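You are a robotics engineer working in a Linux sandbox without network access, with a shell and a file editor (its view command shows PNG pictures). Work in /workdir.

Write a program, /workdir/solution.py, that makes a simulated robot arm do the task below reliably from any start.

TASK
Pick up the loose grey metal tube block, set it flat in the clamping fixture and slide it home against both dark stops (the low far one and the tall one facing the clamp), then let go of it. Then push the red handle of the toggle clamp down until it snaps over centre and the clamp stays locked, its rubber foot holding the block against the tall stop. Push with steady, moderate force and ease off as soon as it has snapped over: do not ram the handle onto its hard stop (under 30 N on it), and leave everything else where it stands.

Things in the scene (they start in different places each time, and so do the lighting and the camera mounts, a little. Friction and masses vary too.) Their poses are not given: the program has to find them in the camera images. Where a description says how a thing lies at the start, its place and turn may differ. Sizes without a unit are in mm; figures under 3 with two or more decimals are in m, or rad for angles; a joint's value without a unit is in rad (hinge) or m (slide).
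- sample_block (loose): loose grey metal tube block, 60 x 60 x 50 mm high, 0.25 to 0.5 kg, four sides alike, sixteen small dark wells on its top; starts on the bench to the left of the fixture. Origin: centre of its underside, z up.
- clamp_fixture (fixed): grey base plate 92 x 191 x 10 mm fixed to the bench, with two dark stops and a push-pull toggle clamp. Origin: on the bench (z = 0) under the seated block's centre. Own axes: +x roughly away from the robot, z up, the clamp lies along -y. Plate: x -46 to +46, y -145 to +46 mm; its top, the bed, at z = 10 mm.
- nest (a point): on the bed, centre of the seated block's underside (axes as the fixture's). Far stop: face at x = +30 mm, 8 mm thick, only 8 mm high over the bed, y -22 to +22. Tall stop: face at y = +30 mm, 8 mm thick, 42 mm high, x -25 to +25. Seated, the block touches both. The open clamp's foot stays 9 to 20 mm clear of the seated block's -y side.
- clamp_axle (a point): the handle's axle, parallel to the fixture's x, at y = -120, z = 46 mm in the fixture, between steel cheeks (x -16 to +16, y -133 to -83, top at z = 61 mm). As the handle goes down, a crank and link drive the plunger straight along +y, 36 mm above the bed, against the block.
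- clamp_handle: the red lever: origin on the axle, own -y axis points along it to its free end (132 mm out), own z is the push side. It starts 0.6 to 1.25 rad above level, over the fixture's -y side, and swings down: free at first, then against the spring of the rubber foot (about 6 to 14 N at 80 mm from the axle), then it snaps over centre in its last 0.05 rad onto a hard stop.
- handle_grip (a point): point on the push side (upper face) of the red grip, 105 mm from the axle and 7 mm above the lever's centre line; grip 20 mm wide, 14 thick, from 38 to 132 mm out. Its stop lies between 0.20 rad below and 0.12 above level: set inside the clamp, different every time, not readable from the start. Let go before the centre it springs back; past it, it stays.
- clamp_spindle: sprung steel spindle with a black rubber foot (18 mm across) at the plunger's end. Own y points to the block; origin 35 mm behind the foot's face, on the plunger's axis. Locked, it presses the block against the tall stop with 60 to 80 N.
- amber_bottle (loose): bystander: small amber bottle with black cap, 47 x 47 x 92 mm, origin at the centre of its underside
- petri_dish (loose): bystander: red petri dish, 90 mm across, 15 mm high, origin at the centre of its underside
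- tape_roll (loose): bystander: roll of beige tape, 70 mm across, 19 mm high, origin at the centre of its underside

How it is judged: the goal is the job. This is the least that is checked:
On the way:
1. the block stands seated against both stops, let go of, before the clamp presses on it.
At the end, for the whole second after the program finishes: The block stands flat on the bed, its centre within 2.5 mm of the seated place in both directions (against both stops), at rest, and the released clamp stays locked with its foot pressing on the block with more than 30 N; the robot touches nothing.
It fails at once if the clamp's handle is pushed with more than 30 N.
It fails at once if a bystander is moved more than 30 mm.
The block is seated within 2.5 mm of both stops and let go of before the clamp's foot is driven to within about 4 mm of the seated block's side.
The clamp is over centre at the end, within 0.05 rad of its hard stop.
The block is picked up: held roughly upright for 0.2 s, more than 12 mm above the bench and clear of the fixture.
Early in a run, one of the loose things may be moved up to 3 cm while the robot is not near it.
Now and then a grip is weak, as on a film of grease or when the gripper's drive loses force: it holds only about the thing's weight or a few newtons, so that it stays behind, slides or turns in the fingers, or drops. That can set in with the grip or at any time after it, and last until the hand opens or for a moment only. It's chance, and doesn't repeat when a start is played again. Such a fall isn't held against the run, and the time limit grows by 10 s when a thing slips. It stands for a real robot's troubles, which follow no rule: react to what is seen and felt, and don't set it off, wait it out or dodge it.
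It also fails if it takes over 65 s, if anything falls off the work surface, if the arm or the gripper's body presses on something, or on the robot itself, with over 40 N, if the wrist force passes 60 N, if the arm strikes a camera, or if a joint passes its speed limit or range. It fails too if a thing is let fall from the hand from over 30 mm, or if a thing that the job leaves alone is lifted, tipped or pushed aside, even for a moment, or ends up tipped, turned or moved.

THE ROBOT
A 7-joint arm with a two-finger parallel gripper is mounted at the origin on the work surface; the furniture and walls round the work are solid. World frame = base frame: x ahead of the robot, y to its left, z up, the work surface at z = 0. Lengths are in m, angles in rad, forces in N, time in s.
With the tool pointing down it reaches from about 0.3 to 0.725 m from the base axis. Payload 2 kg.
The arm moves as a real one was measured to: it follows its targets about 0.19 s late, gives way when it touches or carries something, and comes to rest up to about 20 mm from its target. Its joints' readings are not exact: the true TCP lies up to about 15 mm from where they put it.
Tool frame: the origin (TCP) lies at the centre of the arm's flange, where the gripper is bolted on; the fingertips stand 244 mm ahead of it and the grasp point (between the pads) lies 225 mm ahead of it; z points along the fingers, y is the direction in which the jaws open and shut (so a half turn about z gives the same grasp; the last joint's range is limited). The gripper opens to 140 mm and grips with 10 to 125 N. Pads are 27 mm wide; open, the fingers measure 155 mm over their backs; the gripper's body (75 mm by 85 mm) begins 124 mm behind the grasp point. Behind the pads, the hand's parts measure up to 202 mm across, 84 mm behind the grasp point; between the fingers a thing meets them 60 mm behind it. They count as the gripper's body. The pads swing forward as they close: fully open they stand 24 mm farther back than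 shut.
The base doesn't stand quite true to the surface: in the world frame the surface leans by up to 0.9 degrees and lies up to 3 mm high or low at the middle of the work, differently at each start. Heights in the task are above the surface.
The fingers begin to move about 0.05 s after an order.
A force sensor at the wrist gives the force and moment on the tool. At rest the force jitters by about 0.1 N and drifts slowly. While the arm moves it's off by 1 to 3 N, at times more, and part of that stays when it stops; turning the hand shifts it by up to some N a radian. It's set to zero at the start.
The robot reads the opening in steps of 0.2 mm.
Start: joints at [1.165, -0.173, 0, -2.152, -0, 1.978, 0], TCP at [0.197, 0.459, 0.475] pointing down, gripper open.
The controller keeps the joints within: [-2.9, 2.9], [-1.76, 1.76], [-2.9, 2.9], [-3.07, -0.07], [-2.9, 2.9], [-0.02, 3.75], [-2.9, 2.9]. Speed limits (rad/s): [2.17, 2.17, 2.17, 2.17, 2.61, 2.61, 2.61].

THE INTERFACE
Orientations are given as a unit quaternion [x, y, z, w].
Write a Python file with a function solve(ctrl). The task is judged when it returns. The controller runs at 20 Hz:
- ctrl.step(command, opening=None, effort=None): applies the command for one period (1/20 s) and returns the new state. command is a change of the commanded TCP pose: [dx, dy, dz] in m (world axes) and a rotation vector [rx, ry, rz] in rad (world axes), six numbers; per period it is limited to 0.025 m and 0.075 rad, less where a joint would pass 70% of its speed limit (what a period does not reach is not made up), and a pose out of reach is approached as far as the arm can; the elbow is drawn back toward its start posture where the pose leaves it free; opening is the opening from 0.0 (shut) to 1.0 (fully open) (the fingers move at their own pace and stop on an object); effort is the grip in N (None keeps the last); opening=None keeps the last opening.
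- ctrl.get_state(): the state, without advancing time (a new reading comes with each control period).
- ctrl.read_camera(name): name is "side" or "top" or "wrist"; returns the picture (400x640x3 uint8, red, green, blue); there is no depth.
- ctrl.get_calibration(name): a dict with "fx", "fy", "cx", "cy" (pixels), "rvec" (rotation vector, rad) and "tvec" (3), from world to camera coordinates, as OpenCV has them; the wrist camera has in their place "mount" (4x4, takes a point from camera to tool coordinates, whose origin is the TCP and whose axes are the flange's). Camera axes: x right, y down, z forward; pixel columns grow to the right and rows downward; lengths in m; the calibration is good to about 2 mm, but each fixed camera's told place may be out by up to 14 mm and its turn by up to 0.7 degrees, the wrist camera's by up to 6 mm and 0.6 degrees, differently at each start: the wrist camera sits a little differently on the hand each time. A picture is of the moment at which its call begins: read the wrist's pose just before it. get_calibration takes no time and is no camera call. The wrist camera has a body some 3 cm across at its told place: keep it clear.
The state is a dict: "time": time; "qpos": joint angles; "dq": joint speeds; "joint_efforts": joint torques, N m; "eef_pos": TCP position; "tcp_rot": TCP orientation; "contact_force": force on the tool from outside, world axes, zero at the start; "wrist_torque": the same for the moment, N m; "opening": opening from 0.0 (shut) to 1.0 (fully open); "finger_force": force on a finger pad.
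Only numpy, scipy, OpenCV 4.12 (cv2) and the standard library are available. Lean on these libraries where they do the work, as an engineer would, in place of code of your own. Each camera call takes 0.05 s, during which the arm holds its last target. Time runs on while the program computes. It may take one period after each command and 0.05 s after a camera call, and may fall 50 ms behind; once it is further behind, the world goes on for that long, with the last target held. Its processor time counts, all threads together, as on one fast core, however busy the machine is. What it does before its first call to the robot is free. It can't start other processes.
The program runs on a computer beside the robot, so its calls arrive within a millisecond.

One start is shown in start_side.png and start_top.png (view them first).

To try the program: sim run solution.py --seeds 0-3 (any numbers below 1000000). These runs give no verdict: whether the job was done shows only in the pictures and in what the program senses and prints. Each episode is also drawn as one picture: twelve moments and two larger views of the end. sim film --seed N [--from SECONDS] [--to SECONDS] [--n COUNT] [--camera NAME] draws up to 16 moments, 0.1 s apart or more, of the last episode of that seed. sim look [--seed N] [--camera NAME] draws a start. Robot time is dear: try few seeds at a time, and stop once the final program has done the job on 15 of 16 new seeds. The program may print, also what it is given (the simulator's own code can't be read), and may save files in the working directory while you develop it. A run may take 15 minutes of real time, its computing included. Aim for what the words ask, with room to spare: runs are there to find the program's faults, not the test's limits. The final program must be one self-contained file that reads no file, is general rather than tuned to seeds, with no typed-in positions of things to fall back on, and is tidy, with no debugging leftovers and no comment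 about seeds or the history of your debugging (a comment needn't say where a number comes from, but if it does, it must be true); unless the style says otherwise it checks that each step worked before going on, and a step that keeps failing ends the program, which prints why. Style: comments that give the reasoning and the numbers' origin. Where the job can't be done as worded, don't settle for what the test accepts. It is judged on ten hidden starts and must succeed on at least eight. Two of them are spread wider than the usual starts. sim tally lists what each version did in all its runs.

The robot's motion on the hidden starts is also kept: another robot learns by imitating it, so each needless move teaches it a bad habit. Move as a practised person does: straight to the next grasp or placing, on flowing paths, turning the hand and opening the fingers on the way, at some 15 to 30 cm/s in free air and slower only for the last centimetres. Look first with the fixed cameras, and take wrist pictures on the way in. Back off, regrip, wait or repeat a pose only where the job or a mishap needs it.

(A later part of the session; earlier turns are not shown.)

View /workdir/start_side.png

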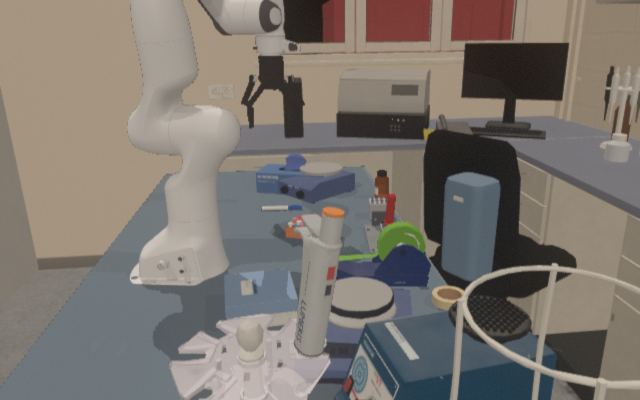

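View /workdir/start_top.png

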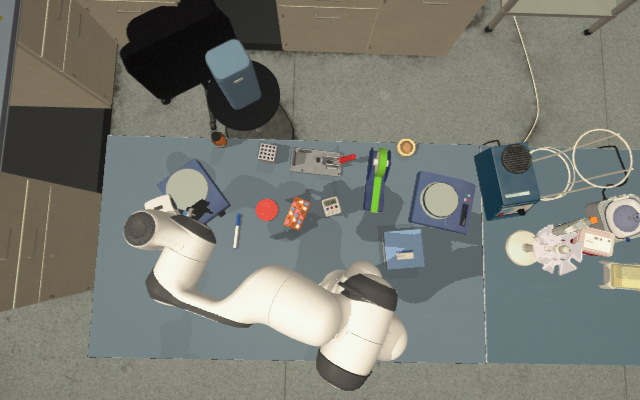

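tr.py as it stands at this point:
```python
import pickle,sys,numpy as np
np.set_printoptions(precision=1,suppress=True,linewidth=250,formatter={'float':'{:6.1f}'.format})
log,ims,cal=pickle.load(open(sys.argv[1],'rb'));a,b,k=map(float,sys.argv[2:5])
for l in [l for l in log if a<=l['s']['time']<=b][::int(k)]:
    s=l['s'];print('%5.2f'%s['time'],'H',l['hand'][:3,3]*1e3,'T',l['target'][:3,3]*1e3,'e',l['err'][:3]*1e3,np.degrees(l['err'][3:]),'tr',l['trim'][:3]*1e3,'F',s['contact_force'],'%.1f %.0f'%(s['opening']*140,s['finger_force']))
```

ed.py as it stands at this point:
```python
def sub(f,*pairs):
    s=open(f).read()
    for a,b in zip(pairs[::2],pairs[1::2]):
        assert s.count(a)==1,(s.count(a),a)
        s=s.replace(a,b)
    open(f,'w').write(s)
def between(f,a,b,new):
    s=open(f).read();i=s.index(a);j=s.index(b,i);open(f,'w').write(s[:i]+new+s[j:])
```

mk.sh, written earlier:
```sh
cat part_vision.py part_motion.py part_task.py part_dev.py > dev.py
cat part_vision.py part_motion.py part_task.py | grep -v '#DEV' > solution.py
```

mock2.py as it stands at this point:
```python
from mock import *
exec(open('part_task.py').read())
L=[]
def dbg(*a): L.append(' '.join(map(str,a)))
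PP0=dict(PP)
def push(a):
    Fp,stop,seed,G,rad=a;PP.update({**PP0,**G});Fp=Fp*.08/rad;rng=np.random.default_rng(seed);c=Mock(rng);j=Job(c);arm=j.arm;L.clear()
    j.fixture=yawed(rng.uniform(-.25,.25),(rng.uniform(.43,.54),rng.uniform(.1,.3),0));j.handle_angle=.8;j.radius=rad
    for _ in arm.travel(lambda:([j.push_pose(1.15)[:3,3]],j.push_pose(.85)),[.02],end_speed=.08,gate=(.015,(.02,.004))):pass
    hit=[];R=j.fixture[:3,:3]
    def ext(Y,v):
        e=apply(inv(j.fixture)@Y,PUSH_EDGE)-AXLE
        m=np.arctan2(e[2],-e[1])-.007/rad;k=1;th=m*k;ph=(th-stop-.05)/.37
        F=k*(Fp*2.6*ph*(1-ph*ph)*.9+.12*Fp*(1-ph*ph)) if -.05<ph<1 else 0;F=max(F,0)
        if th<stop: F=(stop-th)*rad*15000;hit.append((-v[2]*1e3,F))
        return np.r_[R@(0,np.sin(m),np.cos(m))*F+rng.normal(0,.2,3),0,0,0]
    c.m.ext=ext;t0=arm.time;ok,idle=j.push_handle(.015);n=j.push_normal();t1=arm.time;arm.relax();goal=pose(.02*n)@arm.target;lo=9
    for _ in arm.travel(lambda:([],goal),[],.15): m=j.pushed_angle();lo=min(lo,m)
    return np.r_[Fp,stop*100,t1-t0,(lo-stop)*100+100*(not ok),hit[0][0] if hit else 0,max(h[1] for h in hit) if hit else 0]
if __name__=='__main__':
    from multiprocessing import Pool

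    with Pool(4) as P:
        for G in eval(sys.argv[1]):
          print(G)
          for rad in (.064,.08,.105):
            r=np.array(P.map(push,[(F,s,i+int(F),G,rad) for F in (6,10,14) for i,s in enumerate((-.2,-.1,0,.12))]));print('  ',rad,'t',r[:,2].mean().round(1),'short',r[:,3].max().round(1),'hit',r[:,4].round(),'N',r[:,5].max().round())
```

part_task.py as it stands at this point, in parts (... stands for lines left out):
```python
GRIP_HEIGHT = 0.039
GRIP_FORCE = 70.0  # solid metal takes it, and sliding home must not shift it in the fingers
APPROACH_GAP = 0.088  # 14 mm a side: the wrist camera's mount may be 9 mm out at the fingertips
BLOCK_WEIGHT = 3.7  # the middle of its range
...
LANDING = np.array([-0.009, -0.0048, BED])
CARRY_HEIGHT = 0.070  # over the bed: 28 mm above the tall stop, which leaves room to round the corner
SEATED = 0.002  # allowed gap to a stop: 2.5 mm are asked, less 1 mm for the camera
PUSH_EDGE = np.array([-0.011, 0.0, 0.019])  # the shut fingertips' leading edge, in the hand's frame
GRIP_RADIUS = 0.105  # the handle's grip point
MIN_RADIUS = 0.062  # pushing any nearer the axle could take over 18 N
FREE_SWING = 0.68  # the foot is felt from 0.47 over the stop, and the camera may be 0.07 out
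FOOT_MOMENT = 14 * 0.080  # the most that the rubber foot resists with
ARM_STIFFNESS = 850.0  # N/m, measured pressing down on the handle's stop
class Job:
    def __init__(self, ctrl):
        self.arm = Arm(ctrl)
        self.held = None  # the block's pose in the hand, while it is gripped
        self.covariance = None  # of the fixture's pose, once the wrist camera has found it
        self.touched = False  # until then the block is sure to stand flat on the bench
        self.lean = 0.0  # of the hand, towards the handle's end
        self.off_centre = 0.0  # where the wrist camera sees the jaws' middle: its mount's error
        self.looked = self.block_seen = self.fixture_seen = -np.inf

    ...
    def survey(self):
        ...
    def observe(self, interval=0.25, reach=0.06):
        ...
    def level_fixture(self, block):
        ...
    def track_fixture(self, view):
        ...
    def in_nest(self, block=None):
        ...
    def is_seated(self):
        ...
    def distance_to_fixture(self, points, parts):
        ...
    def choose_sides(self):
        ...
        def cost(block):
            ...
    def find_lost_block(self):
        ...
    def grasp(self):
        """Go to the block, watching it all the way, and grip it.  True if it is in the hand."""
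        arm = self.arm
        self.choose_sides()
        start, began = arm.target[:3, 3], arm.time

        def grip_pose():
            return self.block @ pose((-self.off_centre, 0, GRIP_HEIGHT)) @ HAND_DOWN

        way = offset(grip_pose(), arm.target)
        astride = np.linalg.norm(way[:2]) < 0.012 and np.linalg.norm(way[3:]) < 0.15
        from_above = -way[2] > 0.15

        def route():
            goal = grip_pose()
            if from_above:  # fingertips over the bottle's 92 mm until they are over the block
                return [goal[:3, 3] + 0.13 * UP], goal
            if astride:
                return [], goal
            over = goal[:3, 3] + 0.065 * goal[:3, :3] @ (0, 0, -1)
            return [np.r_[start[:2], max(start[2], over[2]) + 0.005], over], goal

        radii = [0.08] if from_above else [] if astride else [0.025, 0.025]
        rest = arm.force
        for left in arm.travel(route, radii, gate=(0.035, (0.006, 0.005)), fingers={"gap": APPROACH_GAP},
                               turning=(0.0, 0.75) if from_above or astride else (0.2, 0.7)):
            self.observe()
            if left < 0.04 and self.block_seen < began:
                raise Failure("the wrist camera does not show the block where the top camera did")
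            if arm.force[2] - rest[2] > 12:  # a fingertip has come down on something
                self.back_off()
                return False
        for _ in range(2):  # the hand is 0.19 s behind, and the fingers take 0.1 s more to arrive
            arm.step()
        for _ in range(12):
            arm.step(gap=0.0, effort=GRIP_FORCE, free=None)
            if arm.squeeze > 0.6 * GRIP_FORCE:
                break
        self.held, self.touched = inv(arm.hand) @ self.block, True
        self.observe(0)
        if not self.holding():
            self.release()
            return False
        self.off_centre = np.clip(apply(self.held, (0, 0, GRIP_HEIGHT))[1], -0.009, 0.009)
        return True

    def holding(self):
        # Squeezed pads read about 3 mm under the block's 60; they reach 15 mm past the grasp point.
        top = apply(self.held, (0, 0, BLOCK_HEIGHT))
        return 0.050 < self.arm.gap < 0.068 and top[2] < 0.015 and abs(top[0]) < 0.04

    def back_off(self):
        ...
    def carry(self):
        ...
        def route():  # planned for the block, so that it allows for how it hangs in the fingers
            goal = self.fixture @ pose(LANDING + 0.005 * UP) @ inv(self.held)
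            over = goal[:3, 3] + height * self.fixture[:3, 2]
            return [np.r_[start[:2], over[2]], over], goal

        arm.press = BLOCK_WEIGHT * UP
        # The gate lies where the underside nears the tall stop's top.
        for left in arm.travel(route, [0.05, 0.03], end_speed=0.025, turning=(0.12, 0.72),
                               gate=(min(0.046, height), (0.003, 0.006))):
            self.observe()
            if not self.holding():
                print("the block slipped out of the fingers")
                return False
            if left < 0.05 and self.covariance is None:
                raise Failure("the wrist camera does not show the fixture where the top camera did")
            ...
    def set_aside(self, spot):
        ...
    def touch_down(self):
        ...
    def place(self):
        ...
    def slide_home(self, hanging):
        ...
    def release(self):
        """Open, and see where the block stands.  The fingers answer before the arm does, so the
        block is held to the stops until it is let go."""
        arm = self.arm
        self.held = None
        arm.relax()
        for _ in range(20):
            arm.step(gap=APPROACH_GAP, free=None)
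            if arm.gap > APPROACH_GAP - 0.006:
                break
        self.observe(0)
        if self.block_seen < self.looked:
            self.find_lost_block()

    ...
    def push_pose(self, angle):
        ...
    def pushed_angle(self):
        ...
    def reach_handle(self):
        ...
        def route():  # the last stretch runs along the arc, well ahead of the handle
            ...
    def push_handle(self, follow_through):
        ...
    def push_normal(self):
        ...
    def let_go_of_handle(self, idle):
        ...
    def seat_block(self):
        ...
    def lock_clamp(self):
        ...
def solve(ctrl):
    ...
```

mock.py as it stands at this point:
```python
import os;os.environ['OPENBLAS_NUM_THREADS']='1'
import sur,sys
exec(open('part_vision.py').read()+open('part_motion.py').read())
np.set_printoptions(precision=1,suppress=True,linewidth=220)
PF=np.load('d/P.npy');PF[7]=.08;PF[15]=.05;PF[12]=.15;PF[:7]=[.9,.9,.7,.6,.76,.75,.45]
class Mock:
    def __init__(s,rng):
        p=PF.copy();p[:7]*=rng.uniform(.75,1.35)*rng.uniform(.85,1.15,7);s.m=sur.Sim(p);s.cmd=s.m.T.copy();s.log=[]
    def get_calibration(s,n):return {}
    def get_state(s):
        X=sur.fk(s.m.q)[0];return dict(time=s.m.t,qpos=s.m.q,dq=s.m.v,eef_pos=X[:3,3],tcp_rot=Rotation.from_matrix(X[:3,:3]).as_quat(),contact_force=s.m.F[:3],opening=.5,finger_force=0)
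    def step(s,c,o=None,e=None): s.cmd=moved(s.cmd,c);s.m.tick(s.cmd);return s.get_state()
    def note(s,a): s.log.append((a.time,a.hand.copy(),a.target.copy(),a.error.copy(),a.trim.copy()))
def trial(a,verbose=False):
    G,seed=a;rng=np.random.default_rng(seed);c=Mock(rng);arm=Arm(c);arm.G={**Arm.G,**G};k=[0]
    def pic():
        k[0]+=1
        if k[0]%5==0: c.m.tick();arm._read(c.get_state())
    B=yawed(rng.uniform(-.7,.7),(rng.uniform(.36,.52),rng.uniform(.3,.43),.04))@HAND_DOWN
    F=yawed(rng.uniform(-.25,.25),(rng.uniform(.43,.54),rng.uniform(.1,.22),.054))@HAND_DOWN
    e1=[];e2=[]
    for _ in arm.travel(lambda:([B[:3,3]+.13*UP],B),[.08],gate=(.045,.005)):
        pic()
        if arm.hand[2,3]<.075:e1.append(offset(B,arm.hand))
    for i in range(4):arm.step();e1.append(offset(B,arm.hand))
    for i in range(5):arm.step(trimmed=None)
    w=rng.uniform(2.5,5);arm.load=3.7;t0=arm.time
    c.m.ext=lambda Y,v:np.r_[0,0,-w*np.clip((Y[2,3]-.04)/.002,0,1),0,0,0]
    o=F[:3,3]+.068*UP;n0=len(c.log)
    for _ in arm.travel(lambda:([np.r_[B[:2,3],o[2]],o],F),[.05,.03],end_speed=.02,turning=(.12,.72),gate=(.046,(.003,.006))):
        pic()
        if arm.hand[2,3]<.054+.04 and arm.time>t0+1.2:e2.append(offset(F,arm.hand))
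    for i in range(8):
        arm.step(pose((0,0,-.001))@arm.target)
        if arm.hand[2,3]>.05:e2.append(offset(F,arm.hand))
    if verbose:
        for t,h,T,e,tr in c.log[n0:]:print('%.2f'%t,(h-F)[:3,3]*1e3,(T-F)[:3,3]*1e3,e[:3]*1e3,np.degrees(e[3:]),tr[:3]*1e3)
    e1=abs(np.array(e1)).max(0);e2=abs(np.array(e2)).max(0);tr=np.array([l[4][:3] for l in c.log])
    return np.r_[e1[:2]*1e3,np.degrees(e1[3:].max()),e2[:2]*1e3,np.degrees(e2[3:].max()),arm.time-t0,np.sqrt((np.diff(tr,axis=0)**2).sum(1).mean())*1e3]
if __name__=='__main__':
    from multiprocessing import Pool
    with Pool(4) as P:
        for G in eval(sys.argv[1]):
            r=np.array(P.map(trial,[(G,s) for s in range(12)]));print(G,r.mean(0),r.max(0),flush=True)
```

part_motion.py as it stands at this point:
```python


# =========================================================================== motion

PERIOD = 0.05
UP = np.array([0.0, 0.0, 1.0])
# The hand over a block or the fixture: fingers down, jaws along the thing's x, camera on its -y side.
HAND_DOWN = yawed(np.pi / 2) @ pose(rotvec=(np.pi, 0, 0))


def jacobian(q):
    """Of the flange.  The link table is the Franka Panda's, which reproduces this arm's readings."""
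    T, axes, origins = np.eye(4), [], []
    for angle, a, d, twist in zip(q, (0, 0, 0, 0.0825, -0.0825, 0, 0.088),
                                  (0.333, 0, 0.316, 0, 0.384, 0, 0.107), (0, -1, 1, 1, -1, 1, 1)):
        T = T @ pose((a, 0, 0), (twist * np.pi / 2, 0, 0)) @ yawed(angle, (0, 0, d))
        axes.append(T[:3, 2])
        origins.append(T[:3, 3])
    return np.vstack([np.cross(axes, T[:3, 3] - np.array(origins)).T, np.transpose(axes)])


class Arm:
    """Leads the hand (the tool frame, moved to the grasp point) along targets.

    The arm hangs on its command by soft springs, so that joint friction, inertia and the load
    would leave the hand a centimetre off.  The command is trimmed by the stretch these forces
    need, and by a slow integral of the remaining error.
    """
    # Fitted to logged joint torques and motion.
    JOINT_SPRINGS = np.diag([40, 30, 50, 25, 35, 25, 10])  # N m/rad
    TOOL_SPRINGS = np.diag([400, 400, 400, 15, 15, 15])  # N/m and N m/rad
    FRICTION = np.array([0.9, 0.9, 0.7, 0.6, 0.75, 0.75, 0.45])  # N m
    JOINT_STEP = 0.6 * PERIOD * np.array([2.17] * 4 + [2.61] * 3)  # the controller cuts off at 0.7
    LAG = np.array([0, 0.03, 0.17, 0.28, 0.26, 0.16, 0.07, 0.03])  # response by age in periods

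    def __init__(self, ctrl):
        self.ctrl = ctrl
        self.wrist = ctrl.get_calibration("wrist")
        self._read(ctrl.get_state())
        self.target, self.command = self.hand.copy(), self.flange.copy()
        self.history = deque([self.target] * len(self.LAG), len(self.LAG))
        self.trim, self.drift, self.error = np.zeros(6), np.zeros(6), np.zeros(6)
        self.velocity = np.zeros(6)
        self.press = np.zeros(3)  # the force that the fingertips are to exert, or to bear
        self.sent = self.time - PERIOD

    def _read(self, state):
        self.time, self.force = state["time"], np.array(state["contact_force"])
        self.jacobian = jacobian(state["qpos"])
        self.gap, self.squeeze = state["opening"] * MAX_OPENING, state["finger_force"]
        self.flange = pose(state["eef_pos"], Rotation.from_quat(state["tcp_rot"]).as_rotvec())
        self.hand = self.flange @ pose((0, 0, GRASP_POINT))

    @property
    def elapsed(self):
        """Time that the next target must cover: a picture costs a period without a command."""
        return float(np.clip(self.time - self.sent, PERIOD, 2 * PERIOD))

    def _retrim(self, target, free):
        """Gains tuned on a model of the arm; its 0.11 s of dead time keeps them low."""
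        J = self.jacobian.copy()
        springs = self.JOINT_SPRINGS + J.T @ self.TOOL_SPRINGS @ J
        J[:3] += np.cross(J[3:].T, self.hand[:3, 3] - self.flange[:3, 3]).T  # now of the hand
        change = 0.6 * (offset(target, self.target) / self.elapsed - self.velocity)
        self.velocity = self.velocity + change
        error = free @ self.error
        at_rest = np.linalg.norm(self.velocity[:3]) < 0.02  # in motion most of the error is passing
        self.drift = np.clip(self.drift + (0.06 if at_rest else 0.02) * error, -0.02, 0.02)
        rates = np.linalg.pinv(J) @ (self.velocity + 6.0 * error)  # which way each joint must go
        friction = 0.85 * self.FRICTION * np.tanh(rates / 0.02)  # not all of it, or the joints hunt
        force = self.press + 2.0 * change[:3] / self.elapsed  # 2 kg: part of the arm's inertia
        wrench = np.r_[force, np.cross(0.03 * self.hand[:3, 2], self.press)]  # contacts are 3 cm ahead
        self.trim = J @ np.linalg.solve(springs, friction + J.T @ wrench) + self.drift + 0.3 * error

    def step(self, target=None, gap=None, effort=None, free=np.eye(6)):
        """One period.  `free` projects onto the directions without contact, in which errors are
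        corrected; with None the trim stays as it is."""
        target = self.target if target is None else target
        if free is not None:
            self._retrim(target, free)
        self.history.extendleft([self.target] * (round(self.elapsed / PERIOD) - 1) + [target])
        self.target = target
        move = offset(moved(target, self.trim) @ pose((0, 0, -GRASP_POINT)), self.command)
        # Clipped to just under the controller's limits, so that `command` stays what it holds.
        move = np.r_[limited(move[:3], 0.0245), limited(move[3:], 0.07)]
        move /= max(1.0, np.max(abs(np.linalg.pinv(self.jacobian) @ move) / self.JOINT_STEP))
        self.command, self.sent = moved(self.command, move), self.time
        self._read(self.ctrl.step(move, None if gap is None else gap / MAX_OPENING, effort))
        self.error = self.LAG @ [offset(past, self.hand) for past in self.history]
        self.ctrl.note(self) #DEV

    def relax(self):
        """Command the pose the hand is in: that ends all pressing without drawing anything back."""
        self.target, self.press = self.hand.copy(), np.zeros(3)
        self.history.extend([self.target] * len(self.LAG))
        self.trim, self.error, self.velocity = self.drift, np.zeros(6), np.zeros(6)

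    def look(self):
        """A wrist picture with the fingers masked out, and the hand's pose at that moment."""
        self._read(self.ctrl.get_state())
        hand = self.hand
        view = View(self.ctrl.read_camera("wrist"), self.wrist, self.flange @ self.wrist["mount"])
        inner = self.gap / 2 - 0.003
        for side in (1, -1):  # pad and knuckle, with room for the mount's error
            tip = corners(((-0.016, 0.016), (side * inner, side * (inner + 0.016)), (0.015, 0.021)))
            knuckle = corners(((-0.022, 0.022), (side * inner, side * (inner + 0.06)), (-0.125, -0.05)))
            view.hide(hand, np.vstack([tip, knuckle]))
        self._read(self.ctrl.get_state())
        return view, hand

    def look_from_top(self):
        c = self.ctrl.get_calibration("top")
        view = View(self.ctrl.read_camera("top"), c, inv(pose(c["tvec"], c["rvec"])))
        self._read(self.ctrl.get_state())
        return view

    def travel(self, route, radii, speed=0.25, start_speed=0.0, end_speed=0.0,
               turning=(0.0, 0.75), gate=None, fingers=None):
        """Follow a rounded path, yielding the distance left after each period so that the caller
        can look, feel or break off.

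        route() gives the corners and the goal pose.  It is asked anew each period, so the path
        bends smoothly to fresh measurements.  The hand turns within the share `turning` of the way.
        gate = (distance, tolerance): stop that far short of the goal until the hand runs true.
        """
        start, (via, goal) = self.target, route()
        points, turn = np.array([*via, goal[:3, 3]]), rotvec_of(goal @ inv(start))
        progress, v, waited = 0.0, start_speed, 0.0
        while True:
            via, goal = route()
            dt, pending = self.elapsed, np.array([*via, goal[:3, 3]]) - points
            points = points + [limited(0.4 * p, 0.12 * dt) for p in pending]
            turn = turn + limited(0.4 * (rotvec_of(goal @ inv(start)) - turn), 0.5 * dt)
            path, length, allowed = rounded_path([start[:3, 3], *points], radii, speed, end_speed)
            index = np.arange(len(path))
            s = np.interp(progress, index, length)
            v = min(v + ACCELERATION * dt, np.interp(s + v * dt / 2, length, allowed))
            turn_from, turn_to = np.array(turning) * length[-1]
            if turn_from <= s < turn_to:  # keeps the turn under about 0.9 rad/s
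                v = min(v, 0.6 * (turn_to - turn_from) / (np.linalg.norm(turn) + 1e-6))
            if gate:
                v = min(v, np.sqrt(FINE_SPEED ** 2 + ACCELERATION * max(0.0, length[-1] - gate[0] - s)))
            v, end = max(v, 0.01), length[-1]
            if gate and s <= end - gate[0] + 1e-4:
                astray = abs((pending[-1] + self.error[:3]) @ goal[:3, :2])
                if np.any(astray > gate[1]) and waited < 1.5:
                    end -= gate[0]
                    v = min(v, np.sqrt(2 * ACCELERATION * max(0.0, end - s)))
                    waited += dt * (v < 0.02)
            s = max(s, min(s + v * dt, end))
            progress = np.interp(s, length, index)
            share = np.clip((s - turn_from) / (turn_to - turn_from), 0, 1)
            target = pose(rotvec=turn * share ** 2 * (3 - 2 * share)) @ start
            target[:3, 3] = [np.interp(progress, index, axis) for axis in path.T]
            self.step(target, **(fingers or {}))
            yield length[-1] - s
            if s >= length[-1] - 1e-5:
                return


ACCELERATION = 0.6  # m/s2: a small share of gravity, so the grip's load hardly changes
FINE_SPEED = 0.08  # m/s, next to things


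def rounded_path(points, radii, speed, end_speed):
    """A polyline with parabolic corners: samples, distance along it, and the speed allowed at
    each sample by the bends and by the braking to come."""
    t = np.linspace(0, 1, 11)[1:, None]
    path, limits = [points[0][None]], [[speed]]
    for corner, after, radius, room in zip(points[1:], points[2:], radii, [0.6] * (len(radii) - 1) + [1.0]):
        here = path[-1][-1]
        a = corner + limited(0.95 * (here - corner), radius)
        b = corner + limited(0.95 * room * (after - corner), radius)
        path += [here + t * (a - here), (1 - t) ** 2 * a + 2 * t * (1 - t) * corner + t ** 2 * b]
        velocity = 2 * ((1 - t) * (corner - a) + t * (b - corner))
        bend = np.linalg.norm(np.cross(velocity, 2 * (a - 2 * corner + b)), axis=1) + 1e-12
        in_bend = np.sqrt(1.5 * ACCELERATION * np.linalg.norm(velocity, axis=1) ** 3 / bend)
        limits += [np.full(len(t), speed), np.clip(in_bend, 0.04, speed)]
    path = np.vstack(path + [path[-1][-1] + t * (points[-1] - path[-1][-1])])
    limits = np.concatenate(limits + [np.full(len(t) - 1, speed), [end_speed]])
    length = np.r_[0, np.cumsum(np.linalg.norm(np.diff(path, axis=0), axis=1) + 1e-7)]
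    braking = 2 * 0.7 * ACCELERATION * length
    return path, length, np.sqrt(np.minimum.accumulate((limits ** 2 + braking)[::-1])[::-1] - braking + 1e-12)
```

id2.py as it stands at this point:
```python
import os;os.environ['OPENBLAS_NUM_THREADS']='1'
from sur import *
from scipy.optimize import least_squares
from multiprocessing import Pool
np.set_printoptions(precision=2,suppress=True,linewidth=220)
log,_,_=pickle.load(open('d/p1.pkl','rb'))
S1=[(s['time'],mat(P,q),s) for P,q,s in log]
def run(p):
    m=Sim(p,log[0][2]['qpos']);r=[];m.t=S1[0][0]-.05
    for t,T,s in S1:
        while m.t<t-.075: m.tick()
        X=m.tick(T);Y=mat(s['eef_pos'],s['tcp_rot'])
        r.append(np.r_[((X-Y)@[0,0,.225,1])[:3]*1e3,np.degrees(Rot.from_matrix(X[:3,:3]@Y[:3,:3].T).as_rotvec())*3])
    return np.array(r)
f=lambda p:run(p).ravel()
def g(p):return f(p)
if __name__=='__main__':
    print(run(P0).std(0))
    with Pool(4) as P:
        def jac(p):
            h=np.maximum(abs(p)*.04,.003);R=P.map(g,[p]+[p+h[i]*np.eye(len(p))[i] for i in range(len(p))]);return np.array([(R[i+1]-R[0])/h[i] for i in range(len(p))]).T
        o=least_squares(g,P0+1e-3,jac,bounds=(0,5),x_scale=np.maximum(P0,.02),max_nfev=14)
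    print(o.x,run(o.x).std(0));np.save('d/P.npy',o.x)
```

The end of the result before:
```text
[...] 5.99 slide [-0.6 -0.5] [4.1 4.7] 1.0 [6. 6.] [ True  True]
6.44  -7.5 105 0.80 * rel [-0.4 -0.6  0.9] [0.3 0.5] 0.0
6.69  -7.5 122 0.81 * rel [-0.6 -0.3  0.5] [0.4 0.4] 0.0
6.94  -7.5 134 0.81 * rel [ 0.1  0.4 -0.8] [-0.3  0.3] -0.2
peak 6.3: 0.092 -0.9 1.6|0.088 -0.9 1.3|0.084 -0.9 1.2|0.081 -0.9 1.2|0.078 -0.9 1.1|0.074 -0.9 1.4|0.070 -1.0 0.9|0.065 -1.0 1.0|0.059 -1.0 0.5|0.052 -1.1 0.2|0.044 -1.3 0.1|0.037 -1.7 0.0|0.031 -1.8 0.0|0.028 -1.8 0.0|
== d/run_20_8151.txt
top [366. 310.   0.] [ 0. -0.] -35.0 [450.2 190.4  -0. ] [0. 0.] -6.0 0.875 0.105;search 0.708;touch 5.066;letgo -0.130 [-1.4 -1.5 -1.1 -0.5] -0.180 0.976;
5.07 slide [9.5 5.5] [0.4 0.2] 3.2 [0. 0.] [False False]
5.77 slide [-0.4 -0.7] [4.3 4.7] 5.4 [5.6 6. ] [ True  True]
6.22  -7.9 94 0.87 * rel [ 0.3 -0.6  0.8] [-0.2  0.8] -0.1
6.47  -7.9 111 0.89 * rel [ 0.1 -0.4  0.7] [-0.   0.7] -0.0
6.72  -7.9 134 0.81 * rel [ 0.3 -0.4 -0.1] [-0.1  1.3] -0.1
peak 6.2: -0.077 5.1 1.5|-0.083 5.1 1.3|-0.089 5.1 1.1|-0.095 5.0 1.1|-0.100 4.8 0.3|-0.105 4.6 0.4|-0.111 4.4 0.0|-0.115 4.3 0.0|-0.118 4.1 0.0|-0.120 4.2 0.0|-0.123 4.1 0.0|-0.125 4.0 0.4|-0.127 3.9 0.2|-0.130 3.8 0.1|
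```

```bash
cd /workdir; for k in 17 18 19 20; do echo == $k; grep -B1 -A${N:-14} INJECT d/run_${k}_*.txt | sed 's/ F \[[^]]*\] \[[^]]*\]//' | cut -c1-200; done; python3 tr.py d/run_17_*.pkl 2.9 4 1;  python3 tr.py d/run_18_*.pkl 3.4 10 3 | cut -c1-70,165-; python3 tr.py d/run_19_*.pkl 4.6 5.4 1
```

```text
== 17
3.08 B [421.4 294.5  10.4] [-2.  -0.8] 0.8 inhand [ -0.7   2.7 -37.5] [-0.2  0.1] -0.1 -4.6 114 0.70 * rel [-106.8  100.2  -12.2] [-0.   0.1] 5.4
INJECT 3.1333 -0.10668620898579423 0.10078210529772008 -0.011775770427393771
3.33 B [420.5 294.8  10. ] [-2.1 -0.5] 0.8 inhand [ -2.1  -0.1 -41. ] [-0.   0.5] -0.2 -4.6 113 0.71 * rel [-107.9  100.3  -12.9] [-0.1  0.4] 5.4
3.78 B [421.9 295.1  10.1] [-2.  -0.8] 0.6 inhand [  2.3   0.  -49. ] [-0.4  0.1] -0.4 -4.6 114 0.74 * rel [-106.8  100.9  -13. ] [0.  0.2] 5.2
sides 5.207534199640839 [47.6 56.4]
sides 95.20772380936151 [99.6 61.5]
sides 174.79246580035917 [47.6 56.4]
sides 84.79227619063849 [99.6 61.5]
== 18
3.45 B [404.5 300.8  29.6] [-0.8  0.5] -25.3 inhand [ -1.9   1.6 -39.1] [-0.  -0.2] 0.6 1.7 79 0.78 * rel [-82.3 178.1  16. ] [0.2 0. ] -27.0
INJECT 3.6 -0.07685054890690385 0.17052709078295525 0.04793958711687882
3.70 B [413.7 282.6  75.1] [-0.5 -0. ] -21.2 inhand [ -2.3   2.  -43. ] [ 0.6 -0.3] 0.8 1.8 129 0.90 * rel [-73.9 161.6  62.1] [ 0.5 -0.5] -23.0
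3.95 B - inhand [ -2.3   2.  -43. ] [ 0.6 -0.3] 0.8 1.8 141 0.98 * rel [-51.1 116.7  84.4] [-0.1 -0.9] -13.9
4.30 B - inhand [-16.8  31.4 -41.3] [ 0.5 -0.7] -4.2 1.9 149 0.99 * rel [-51.1 116.7  84.4] [-0.1 -0.9] -13.9
4.35 B - inhand [ -15.5   25.1 -129. ] [ 0.5 -0.7] -3.8 1.9 147 0.98 * rel [-52.6 117.5  -3. ] [-0.1 -0.9] -13.9
5.30 B [397.4 271.6  -0.2] [-0.4  0.8] -6.2 inhand [ -57.5   36.4 -217.3] [1.  1.3] 3.9 1.9 150 0.93 * rel [-94.  156.2 -10.3] [0.7 0.3] -8.1
sides 8.051726956857225 [50.  94.6]
sides 81.95257010624685 [61.9 80.1]
sides 171.9482730431428 [50.  94.6]
sides 98.04742989375316 [61.9 80.1]
5.55 B [398.3 271.2  -0.4] [-1.4  1.3] -6.3 inhand [ -54.9   36.5 -216.4] [-0.2  1.4] 3.8 1.8 150 0.99 * rel [-93.3 155.5 -10.3] [-0.4  0.9] -8.1
5.80 B [397.3 272.1   0.2] [-0.7  0.9] -6.2 inhand [ -39.4   23.9 -196.1] [0.8 0.7] 3.1 1.8 142 0.95 * rel [-94.  155.5 -10.4] [0.4 0.4] -8.0
6.05 B [397.3 273.8   0.9] [-1.7  0.6] -6.2 inhand [ -14.5    9.4 -145.5] [-0.3 -0.2] 1.1 1.8 127 0.93 * rel [-93.1 155.7 -10.4] [-0.7  0.1] -8.1
6.30 B [395.5 274.8   1.5] [-1.   0.6] -6.1 inhand [ -6.2   3.6 -97.2] [ 0.2 -0.2] 0.2 1.9 98 0.92 * rel [-93.6 155.3 -10.6] [0.1 0.1] -8.0
6.55 B [395.1 275.6   1.7] [-1.2  0.5] -6.1 inhand [ -4.5   4.  -68. ] [ 0.  -0.2] 0.1 1.9 92 0.90 * rel [-92.9 155.1 -11.3] [-0.2  0. ] -7.9
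== 19
4.69 B [507.7 215.2  54.8] [-1.9 -0.6] -7.6 inhand [  0.1   1.7 -38.7] [-0.1 -0.1] -0.1 -7.5 88 0.82 * rel [-9.4 -4.8 36.6] [-0.  0.] -0.2
INJECT 4.7417 -0.008834620287982264 -0.004279804301604517 0.03380448078911331
4.94 B [512.  217.1  18.4] [-1.8 -0.4] -8.1 inhand [ -1.9   1.4 -61.1] [0.5 0.5] -0.6 -7.4 97 0.76 * rel [-6.3 -3.2  0.4] [0.  0.3] -0.7
5.24 B [511.5 217.   18.4] [-1.8 -0.2] -7.7 inhand [ -0.2   1.4 -54.4] [0.3 0.7] -0.3 -7.4 95 0.80 * rel [-6.5 -3.4  0.5] [0.1 0.5] -0.3
touch 5.2917
5.29 slide [6.6 3.1] [-0.8 -0.1] 0.6 [0. 0.] [False False]
5.34 slide [6.6 3.1] [ 0.1 -0.5] 4.1 [0.8 0.8] [False False]
5.39 slide [6.6 3.1] [ 0.5 -0.1] 4.6 [1.2 1.2] [False False]
5.44 slide [6.1 2.8] [-0.1 -0. ] 1.0 [1.6 1.6] [False False]
5.49 slide [6.  2.6] [0.3 0.4] 0.0 [2. 2.] [False False]
5.54 slide [5.6 2.2] [0.7 0.4] -0.1 [2.4 2.4] [False False]
5.59 slide [4.8 1.8] [ 0.6 -0. ] -0.7 [2.8 2.8] [False False]
5.64 B [514.5 219.   18.7] [-1.9 -0.6] -7.6 inhand [ -0.2   1.6 -54.6] [0.3 0.6] -0.3 -7.4 84 0.76 * rel [-3.9 -1.1  0.5] [-0.   0.1] -0.2
5.69 slide [2.4 0.1] [0.4 0.1] -1.1 [3.2 3.2] [False False]
5.74 slide [ 1.4 -0.2] [1.2 2. ] 1.0 [4. 4.] [False False]
5.79 slide [ 0.7 -0.1] [1.3 1.5] -0.3 [4.4 4.4] [False False]
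== 20
3.22 B [370.8 341.2  30.2] [-0.7  0.7] -35.1 inhand [ -6.3   1.1 -38.4] [0.  0.1] -0.8 -7.8 128 0.87 * rel [-102.8  113.9   11.8] [0.5 0.5] -27.3
INJECT 3.3167 -0.09861328142337611 0.11149864819317595 0.032979867701546185
3.47 B [381.2 327.5  65.8] [ 1. -0.] -28.8 inhand [ -8.    1.5 -52.5] [2.  0.8] -0.6 -8.0 158 0.84 * rel [-91.5 103.3  48.5] [2.2 0. ] -20.8
3.72 B [405.9 284.4  84.7] [0.5 0.5] -18.0 inhand [ -7.8   1.2 -52.3] [1.8 1. ] -0.6 -8.0 147 0.85 * rel [-62.1  65.3  67.5] [1.7 0.5] -10.0
3.97 B [432.3 235.7  88.2] [-0.4  0.3] -9.4 inhand [ -7.8   1.2 -52.3] [1.8 0.9] -0.6 -8.1 108 0.93 * rel [-30.3  21.2  71.7] [0.7 0.2] -1.4
4.22 B [445.9 207.9  76.5] [-1.1  0. ] -8.0 inhand [ -7.8   1.3 -52.4] [1.8 0.9] -0.6 -8.0 110 0.76 * rel [-13.2  -3.8  59.8] [ 0.1 -0.2] -0.1
4.47 B [446.7 207.4  52.5] [-1.1  0.2] -8.1 inhand [ -7.8   1.3 -52.4] [1.8 0.9] -0.6 -7.9 103 0.81 * rel [-12.7  -4.4  35.6] [ 0.1 -0. ] -0.1
4.72 B [449.3 205.8  31.2] [-1.   0.3] -7.9 inhand [ -7.8   1.3 -52.4] [1.7 1. ] -0.7 -7.9 83 0.88 * rel [-10.2  -6.2  14.1] [0.2 0.1] -0.0
5.02 B [449.8 205.8  17.9] [-1.2  1. ] -7.7 inhand [ -7.6   0.8 -52.3] [1.5 1.5] -0.5 -7.9 93 0.88 * rel [-9.8 -6.5  0.5] [-0.1  0.8] 0.2
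touch 5.0667
5.07 slide [9.5 5.5] [0.4 0.2] 3.2 [0. 0.] [False False]
5.12 slide [9.5 5.2] [0.5 0.2] 3.8 [0.8 0.8] [False False]
5.17 slide [9.5 5.2] [0.7 0.2] 4.2 [1.2 1.2] [False False]
5.22 slide [9.6 5.1] [ 0. -0.] 5.2 [1.6 1.6] [False False]
5.27 slide [9.5 4.9] [0.5 0.3] 4.2 [2. 2.] [False False]
5.32 slide [9.3 4.7] [1.2 1.3] 5.2 [2.4 2.4] [False False]
 2.93 H [ 420.1  290.8   47.0] T [ 420.8  293.1   48.8] e [   0.8    2.3    2.0] [   0.2   -0.3   -0.1] tr [   2.6   -1.2    1.6] F [   0.2   -0.6   -0.1] 88.0 0
 2.98 H [ 420.3  290.5   46.9] T [ 420.8  293.1   48.8] e [   0.5    2.7    2.0] [   0.1   -0.3   -0.0] tr [   2.6   -1.2    1.6] F [   0.1   -0.2    0.7] 78.0 0
 3.03 H [ 420.2  290.5   46.8] T [ 420.8  293.1   48.8] e [   0.6    2.6    2.0] [   0.1   -0.3   -0.0] tr [   2.6   -1.2    1.6] F [  -0.7   -0.2    0.3] 65.7 0
 3.08 H [ 421.0  291.2   47.9] T [ 420.8  293.1   48.8] e [  -0.2    2.0    0.9] [  -0.0   -0.2   -0.1] tr [   2.6   -1.2    1.6] F [   2.0    1.8   -0.8] 57.5 75
 3.18 H [ 420.4  291.6   47.5] T [ 420.8  293.1   54.8] e [   0.4    1.5    1.2] [  -0.0   -0.3   -0.1] tr [   0.9    1.0   12.7] F [  -3.9   -3.8   14.8] 57.5 77
 3.23 H [ 420.1  291.9   47.4] T [ 420.8  293.1   59.3] e [   0.7    1.2    1.5] [  -0.0   -0.3   -0.1] tr [   2.4    1.1   14.0] F [  -0.2   -0.4   -0.2] 63.4 0
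 3.28 H [ 420.4  292.8   48.5] T [ 420.8  293.1   65.3] e [   0.4    0.4    1.6] [  -0.1   -0.2   -0.2] tr [   2.7    0.9   14.0] F [  -0.4   -0.8   -0.9] 63.6 0
 3.33 H [ 421.1  294.2   51.1] T [ 420.8  293.1   72.8] e [  -0.4   -1.1    1.6] [  -0.1    0.0   -0.3] tr [   2.7    0.6   14.1] F [  -0.7   -0.0   -1.1] 63.6 0
 3.43 H [ 421.6  296.8   60.4] T [ 421.7  295.7   55.3] e [   0.1   -1.1   -5.2] [  -0.0   -0.0   -0.0] tr [   0.6   -0.7    1.1] F [  -0.9   -0.4   -1.3] 63.6 0
 3.48 H [ 421.5  297.9   65.8] T [ 421.7  295.7   55.3] e [   0.2   -2.2  -10.5] [  -0.1    0.0   -0.0] tr [   0.6   -0.7    1.1] F [  -0.4    0.1    1.3] 63.6 0
 3.53 H [ 422.1  299.0   68.8] T [ 421.7  295.7   55.3] e [  -0.4   -3.3  -13.5] [  -0.4    0.2   -0.1] tr [   0.6   -0.7    1.1] F [  -0.2    0.2    2.3] 63.6 0
 3.58 H [ 421.9  298.7   68.4] T [ 421.7  295.7   55.3] e [  -0.2   -3.0  -13.2] [  -0.3    0.1   -0.0] tr [   0.6   -0.7    1.1] F [  -0.3    0.1    1.2] 63.6 0
 3.63 H [ 420.7  297.5   66.2] T [ 421.7  295.7   55.3] e [   1.0   -1.8  -11.0] [  -0.2   -0.1   -0.0] tr [   0.6   -0.7    1.1] F [   0.0   -0.4    0.6] 63.6 0
 3.68 H [ 419.5  296.1   63.5] T [ 421.7  295.7   55.3] e [   2.2   -0.4   -8.3] [   0.0   -0.3    0.0] tr [   0.6   -0.7    1.1] F [  -0.5   -0.2    0.0] 63.6 0
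 3.73 H [ 418.7  295.0   61.0] T [ 421.7  295.7   55.3] e [   3.0    0.7   -5.7] [   0.2   -0.5    0.0] tr [   0.6   -0.7    1.1] F [  -0.5   -0.1    0.4] 73.6 0
 3.78 H [ 418.2  294.3   58.9] T [ 421.7  295.7   55.3] e [   3.5    1.4   -3.7] [   0.3   -0.6    0.1] tr [   0.6   -0.7    1.1] F [  -0.7   -0.4   -0.0] 85.7 0
 3.88 H [ 417.8  293.9   56.6] T [ 421.4  294.6   49.4] e [   3.9    1.8   -1.4] [   0.4   -0.7    0.1] tr [   4.3    1.9   -4.6] F [  -0.5   -0.2   -0.1] 88.0 0
 3.40 H [ 404.4  299.6   59.9] T [ 406.7  291.8  107.1] e [   0.3   -3
 3.60 H [ 410.0  291.8  100.8] T [ 418.7  264.9  129.0] e [  -2.5   -1
 3.80 H [ 423.6  262.8  131.6] T [ 438.4  220.7  131.8] e [  -3.3   -1
 3.95 H [ 438.8  234.7  140.0] T [ 453.6  186.5  133.3] e [  -5.0   -3
 4.15 H [ 454.5  192.6  137.4] T [ 443.5  223.2  140.1] e [ -11.0   30
 4.30 H [ 449.8  203.4  137.7] T [ 443.5  223.2  140.1] e [  -6.3   19
 4.55 H [ 441.1  222.8  138.7] T [ 443.5  223.2  156.6] e [   2.4    0
 4.70 H [ 442.2  224.9  148.5] T [ 443.5  223.2  182.5] e [   1.4   -1
 4.85 H [ 443.7  224.0  170.7] T [ 443.5  223.2  204.2] e [  -0.1   -0
 5.00 H [ 443.0  224.1  196.1] T [ 443.5  223.2  215.8] e [   0.5   -0
 5.15 H [ 441.5  225.1  213.0] T [ 443.5  223.2  219.0] e [   2.1   -1
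 5.30 H [ 441.6  224.6  218.1] T [ 443.5  223.2  220.1] e [   1.9   -1
 5.50 H [ 441.7  223.7  218.0] T [ 435.0  232.6  209.6] e [   1.1    0
 5.70 H [ 433.0  235.0  209.2] T [ 417.0  252.3  179.3] e [   1.1   -1
 5.90 H [ 418.4  253.1  178.3] T [ 403.0  267.7  135.2] e [  -2.1    0
 6.05 H [ 407.0  264.6  146.8] T [ 399.3  271.8  107.0] e [  -0.9   -0
 6.25 H [ 399.3  271.2  107.1] T [ 398.1  273.6   79.5] e [   0.2    0
 6.45 H [ 398.7  272.0   78.6] T [ 397.2  274.6   63.2] e [  -0.5    1
 6.65 H [ 397.1  272.6   62.4] T [ 396.6  275.2   47.4] e [   0.2    2
 6.80 H [ 397.1  273.8   52.7] T [ 396.2  275.6   41.9] e [  -0.3    1
 7.00 H [ 396.6  274.9   42.6] T [ 395.9  275.9   40.7] e [  -0.4    0
 7.15 H [ 396.5  274.9   40.4] T [ 395.9  275.9   40.7] e [  -0.5    0
 7.35 H [ 396.3  275.3   41.0] T [ 395.9  275.9   46.7] e [  -0.4    0
 7.50 H [ 396.3  275.5   42.7] T [ 395.9  275.9   64.7] e [  -0.4    0
 7.70 H [ 397.0  276.3   61.0] T [ 398.3  271.5  107.1] e [  -1.0   -0
 7.90 H [ 401.4  272.4  102.5] T [ 412.6  245.9  129.1] e [  -2.1   -2
 8.10 H [ 414.7  244.0  130.1] T [ 436.8  202.6  130.3] e [  -0.1   -1
 8.25 H [ 431.6  212.2  133.9] T [ 455.2  170.0  129.9] e [  -0.5    0
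 8.45 H [ 451.5  167.7  130.4] T [ 475.9  133.3  127.7] e [   3.8    2
 8.65 H [ 471.9  132.8  127.1] T [ 485.7  116.3  108.7] e [   4.0    0
 8.85 H [ 482.5  116.2  111.5] T [ 486.6  114.9   91.1] e [   2.7    0
 9.00 H [ 485.3  115.7   97.2] T [ 486.8  114.7   78.6] e [   1.2   -0
 9.20 H [ 486.8  115.5   78.8] T [ 486.8  114.8   62.3] e [  -0.0   -0
 9.40 H [ 486.3  114.8   63.2] T [ 486.6  115.2   56.0] e [   0.5   -0
 9.55 H [ 486.2  115.0   57.0] T [ 486.6  115.2   52.2] e [   0.4    0
 9.70 H [ 486.8  115.5   53.9] T [ 486.6  115.2   48.5] e [  -0.2   -0
 9.85 H [ 487.1  115.7   51.5] T [ 486.6  115.2   44.7] e [  -0.5   -0
 4.64 H [ 505.5  212.5   95.8] T [ 507.2  212.9   82.4] e [   1.2    0.2    2.3] [   0.2   -0.0    0.1] tr [   7.8    4.3    6.7] F [   0.6   -0.7   -3.3] 57.7 73
 4.69 H [ 506.1  213.1   93.4] T [ 507.3  213.0   78.4] e [   0.7   -0.4    0.7] [   0.1    0.0    0.1] tr [   7.5    3.8    6.3] F [   0.4   -0.2   -3.2] 57.7 73
 4.79 H [ 507.5  213.8   87.4] T [ 507.5  213.2   70.4] e [  -0.3   -0.9   -1.9] [  -0.0    0.1    0.1] tr [   7.1    3.6    5.8] F [   0.0    0.1   -3.5] 57.7 73
 4.84 H [ 508.0  213.7   84.1] T [ 507.5  213.3   66.5] e [  -0.8   -0.8   -2.2] [   0.0    0.1    0.1] tr [   6.7    3.5    5.1] F [   0.2   -0.6   -0.7] 63.4 0
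 4.89 H [ 509.2  214.0   81.6] T [ 507.6  213.4   64.0] e [  -1.8   -1.0   -3.3] [  -0.1    0.2    0.1] tr [   7.0    3.8    6.0] F [   0.1   -0.2    0.0] 63.6 0
 4.94 H [ 511.3  214.6   79.4] T [ 507.6  213.4   62.3] e [  -3.9   -1.5   -5.2] [  -0.2    0.5    0.1] tr [   6.6    3.8    5.7] F [  -2.1   -1.4   -0.7] 63.6 0
 5.04 H [ 511.1  214.6   73.7] T [ 507.8  213.2   70.6] e [  -3.6   -1.3   -7.0] [  -0.2    0.5    0.1] tr [  -1.0   -0.5   12.5] F [  -0.1   -0.7    0.1] 63.6 0
 5.09 H [ 511.1  214.9   73.1] T [ 507.8  213.2   69.4] e [  -3.5   -1.6   -8.4] [  -0.2    0.5    0.1] tr [  -3.7   -2.1    8.3] F [   2.9    2.4   -2.5] 56.5 76
 5.14 H [ 511.5  215.3   74.4] T [ 507.8  213.2   68.1] e [  -3.8   -1.9   -9.7] [  -0.3    0.6    0.1] tr [  -1.1   -1.2    7.3] F [   0.5   -0.4   -2.3] 56.5 75
 5.19 H [ 510.8  215.1   74.0] T [ 507.8  213.2   66.9] e [  -3.1   -1.8   -7.7] [  -0.2    0.4    0.2] tr [  -0.3   -1.6    7.1] F [   1.0   -0.3   -3.2] 56.5 75
 5.24 H [ 509.4  214.7   72.8] T [ 507.8  213.2   65.6] e [  -1.6   -1.5   -5.1] [  -0.2    0.2    0.2] tr [   2.6   -0.4    6.5] F [  -0.6   -1.4    7.4] 56.5 76
 5.34 H [ 509.3  215.0   72.8] T [ 511.5  216.0   72.8] e [   0.0    0.0    0.1] [  -0.0   -0.0    0.0] tr [   8.2    4.0   -0.5] F [  -0.3   -0.3    4.2] 56.5 76
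 5.39 H [ 509.4  215.0   72.8] T [ 512.6  216.9   72.9] e [   0.0    0.0    0.0] [  -0.0   -0.0    0.0] tr [   7.2    5.1    0.4] F [  -0.8   -0.5    4.7] 56.5 76
```

```bash
cd /workdir; python3 - <<'E'
from ed import *
sub('part_task.py',"        start, began = arm.target[:3, 3], arm.time\n\n        def grip_pose","        start = arm.target[:3, 3]\n\n        def grip_pose",
"self.block_seen < began:","self.block_seen < 0:",
"""        # Squeezed pads read about 3 mm under the block's 60; they reach 15 mm past the grasp point.
""","""        # Squeezed pads read about 3 mm under the block's 60.  They reach 15 mm past the grasp
        # point; 9 mm more allow for the camera, so that a block still held is never let fall.
""","top[2] < 0.015 and abs(top[0]) < 0.04","top[2] < 0.024 and abs(top[0]) < 0.05",
"""        self.held = None
        arm.relax()
        for _ in range(20):
            arm.step(gap=APPROACH_GAP, free=None)""","""        if not self.holding():
            arm.press = np.zeros(3)
        elif np.linalg.norm(arm.velocity[:3]) < FINE_SPEED / 2:
            arm.relax()
        self.held = None
        for _ in range(20):
            arm.step(gap=APPROACH_GAP, free=np.zeros((6, 6)))""")
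sub('part_task.py',"""        if not self.holding():
            arm.press = np.zeros(3)
        elif np.linalg.norm(arm.velocity[:3]) < FINE_SPEED / 2:
            arm.relax()
        self.held = None
""","""        if self.holding():
            arm.relax()
        self.held, arm.press = None, np.zeros(3)
""")
sub('part_motion.py',"about 0.9 rad/s\n                v = min(v, 0.6 *","about 1 rad/s\n                v = min(v, 0.7 *")
E
sh mk.sh; cat > t8.py <<'E'
import os;os.environ['OPENBLAS_NUM_THREADS']='1'
import pickle,glob,re,sys
exec(open('dev.py').read())
def one(f):
    log,ims,cal=pickle.load(open(f,'rb'));rows={};rng=np.random.default_rng(0);out=[]
    for l in open(f[:-3]+'txt'):
        m=re.match(r'([\d.]+) B \[(.*?)\] \[.*?\] (\S+) .* F \[(.*?)\] \[(.*?)\] (\S+) \d+ (\S+) \*',l)
        if m: rows[round(float(m[1]),1)]=[np.array(g.split(),float) for g in m.groups()[1:]]
    for n,s,im in ims:
        r=rows.get(round(s['time']+.001,1))
        if n!='wrist' or r is None: continue
        class C:
            get_calibration=lambda _,n:cal[n];get_state=lambda _:s;read_camera=lambda _,n:im
        v,_=Arm(C()).look();v.hide(yawed(np.radians(r[1][0]),r[0]/1e3),corners(BLOCK,.002))
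        F=pose(r[2]/1e3,np.radians([-r[3][1],r[3][0],0]))@yawed(np.radians(r[4][0]))
        G=pose((*rng.uniform(-.03,.03,2),rng.uniform(-.005,.005)))@F@yawed(rng.uniform(-.04,.04));npt=len(fixture_edges(v,G)[0])
        sc,R=search_fixture(v,[G@yawed(a) for a in (-.035,0,.035)],.045)
        if R is None: continue
        fit=fit_fixture(v,R,np.diag([.005,.005,.008,.03])**2)
        out.append((npt,sc,np.linalg.norm((R-F)[:2,3])*1e3,np.linalg.norm((fit[0]-F)[:2,3])*1e3 if fit else -1,r[5][0]))
    return out
from multiprocessing import Pool
with Pool(4) as P: r=np.array(sum(P.map(one,[f for f in glob.glob('d/run_*.pkl') if int(f.split('_')[1])>2]),[]))
np.set_printoptions(precision=2)
for lo,hi in ((70,90),(90,110),(110,300)):
    m=(r[:,0]>=lo)&(r[:,0]<hi);good=m&(r[:,2]<7)
    print(lo,m.sum(),'good',good.sum(),'score pct',np.percentile(r[good,1],[0,5,50]),'fit err',np.percentile(r[good,3],[0,50,95,100]));print(r[m&~good])
print('inliers',np.percentile(r[:,4],[0,2,50]))
E
python3 t8.py
```

```text
70 57 good 38 score pct [0.27 0.42 0.58] fit err [0.05 0.43 1.45 3.06]
[[77.    0.52 24.24 23.91  0.7 ]
 [86.    0.47 22.51 -1.    0.78]
 [81.    0.5  23.76 23.49  0.86]
 [73.    0.49 12.39 11.89  0.78]
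 [89.    0.44 26.   -1.    0.84]
 [82.    0.42 24.21 21.71  0.82]
 [86.    0.49 23.69 24.35  0.87]
 [76.    0.49 21.85 22.21  0.81]
 [81.    0.46 21.29 20.95  0.84]
 [76.    0.47 21.26 21.47  0.74]
 [81.    0.45 23.76 23.33  0.87]
 [85.    0.35 20.86 21.55  0.74]
 [80.    0.37 22.56 22.17  0.72]
 [83.    0.36 15.13 -1.    0.69]
 [88.    0.46 22.58 20.48  0.8 ]
 [75.    0.5  21.26 21.91  0.82]
 [81.    0.41 30.1  30.33  0.79]
 [81.    0.47 23.78 24.58  0.81]
 [85.    0.41 23.54 23.58  0.84]]
90 76 good 68 score pct [0.26 0.4  0.53] fit err [0.01 0.35 1.64 7.45]
[[ 93.     0.64  23.11  22.85   0.92]
 [ 96.     0.44  17.54  17.08   0.8 ]
 [ 96.     0.43  20.96  20.59   0.77]
 [ 96.     0.45  22.51  -1.     0.88]
 [100.     0.36  23.53  21.     0.73]
 [ 99.     0.38  22.68  22.53   0.82]
 [ 95.     0.43  26.85  22.28   0.87]
 [103.     0.34  22.68  19.8    0.84]]
110 149 good 143 score pct [0.24 0.27 0.56] fit err [0.02 0.39 2.03 4.42]
[[146.     0.29  21.28  -1.     0.88]
 [110.     0.35  27.45  -1.     0.75]
 [140.     0.33  24.87  -1.     0.81]
 [117.     0.39  21.    -1.     0.9 ]
 [131.     0.31  26.87  -1.     0.63]
 [146.     0.29  26.98  -1.     0.78]]
inliers [0.49 0.64 0.84]
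```

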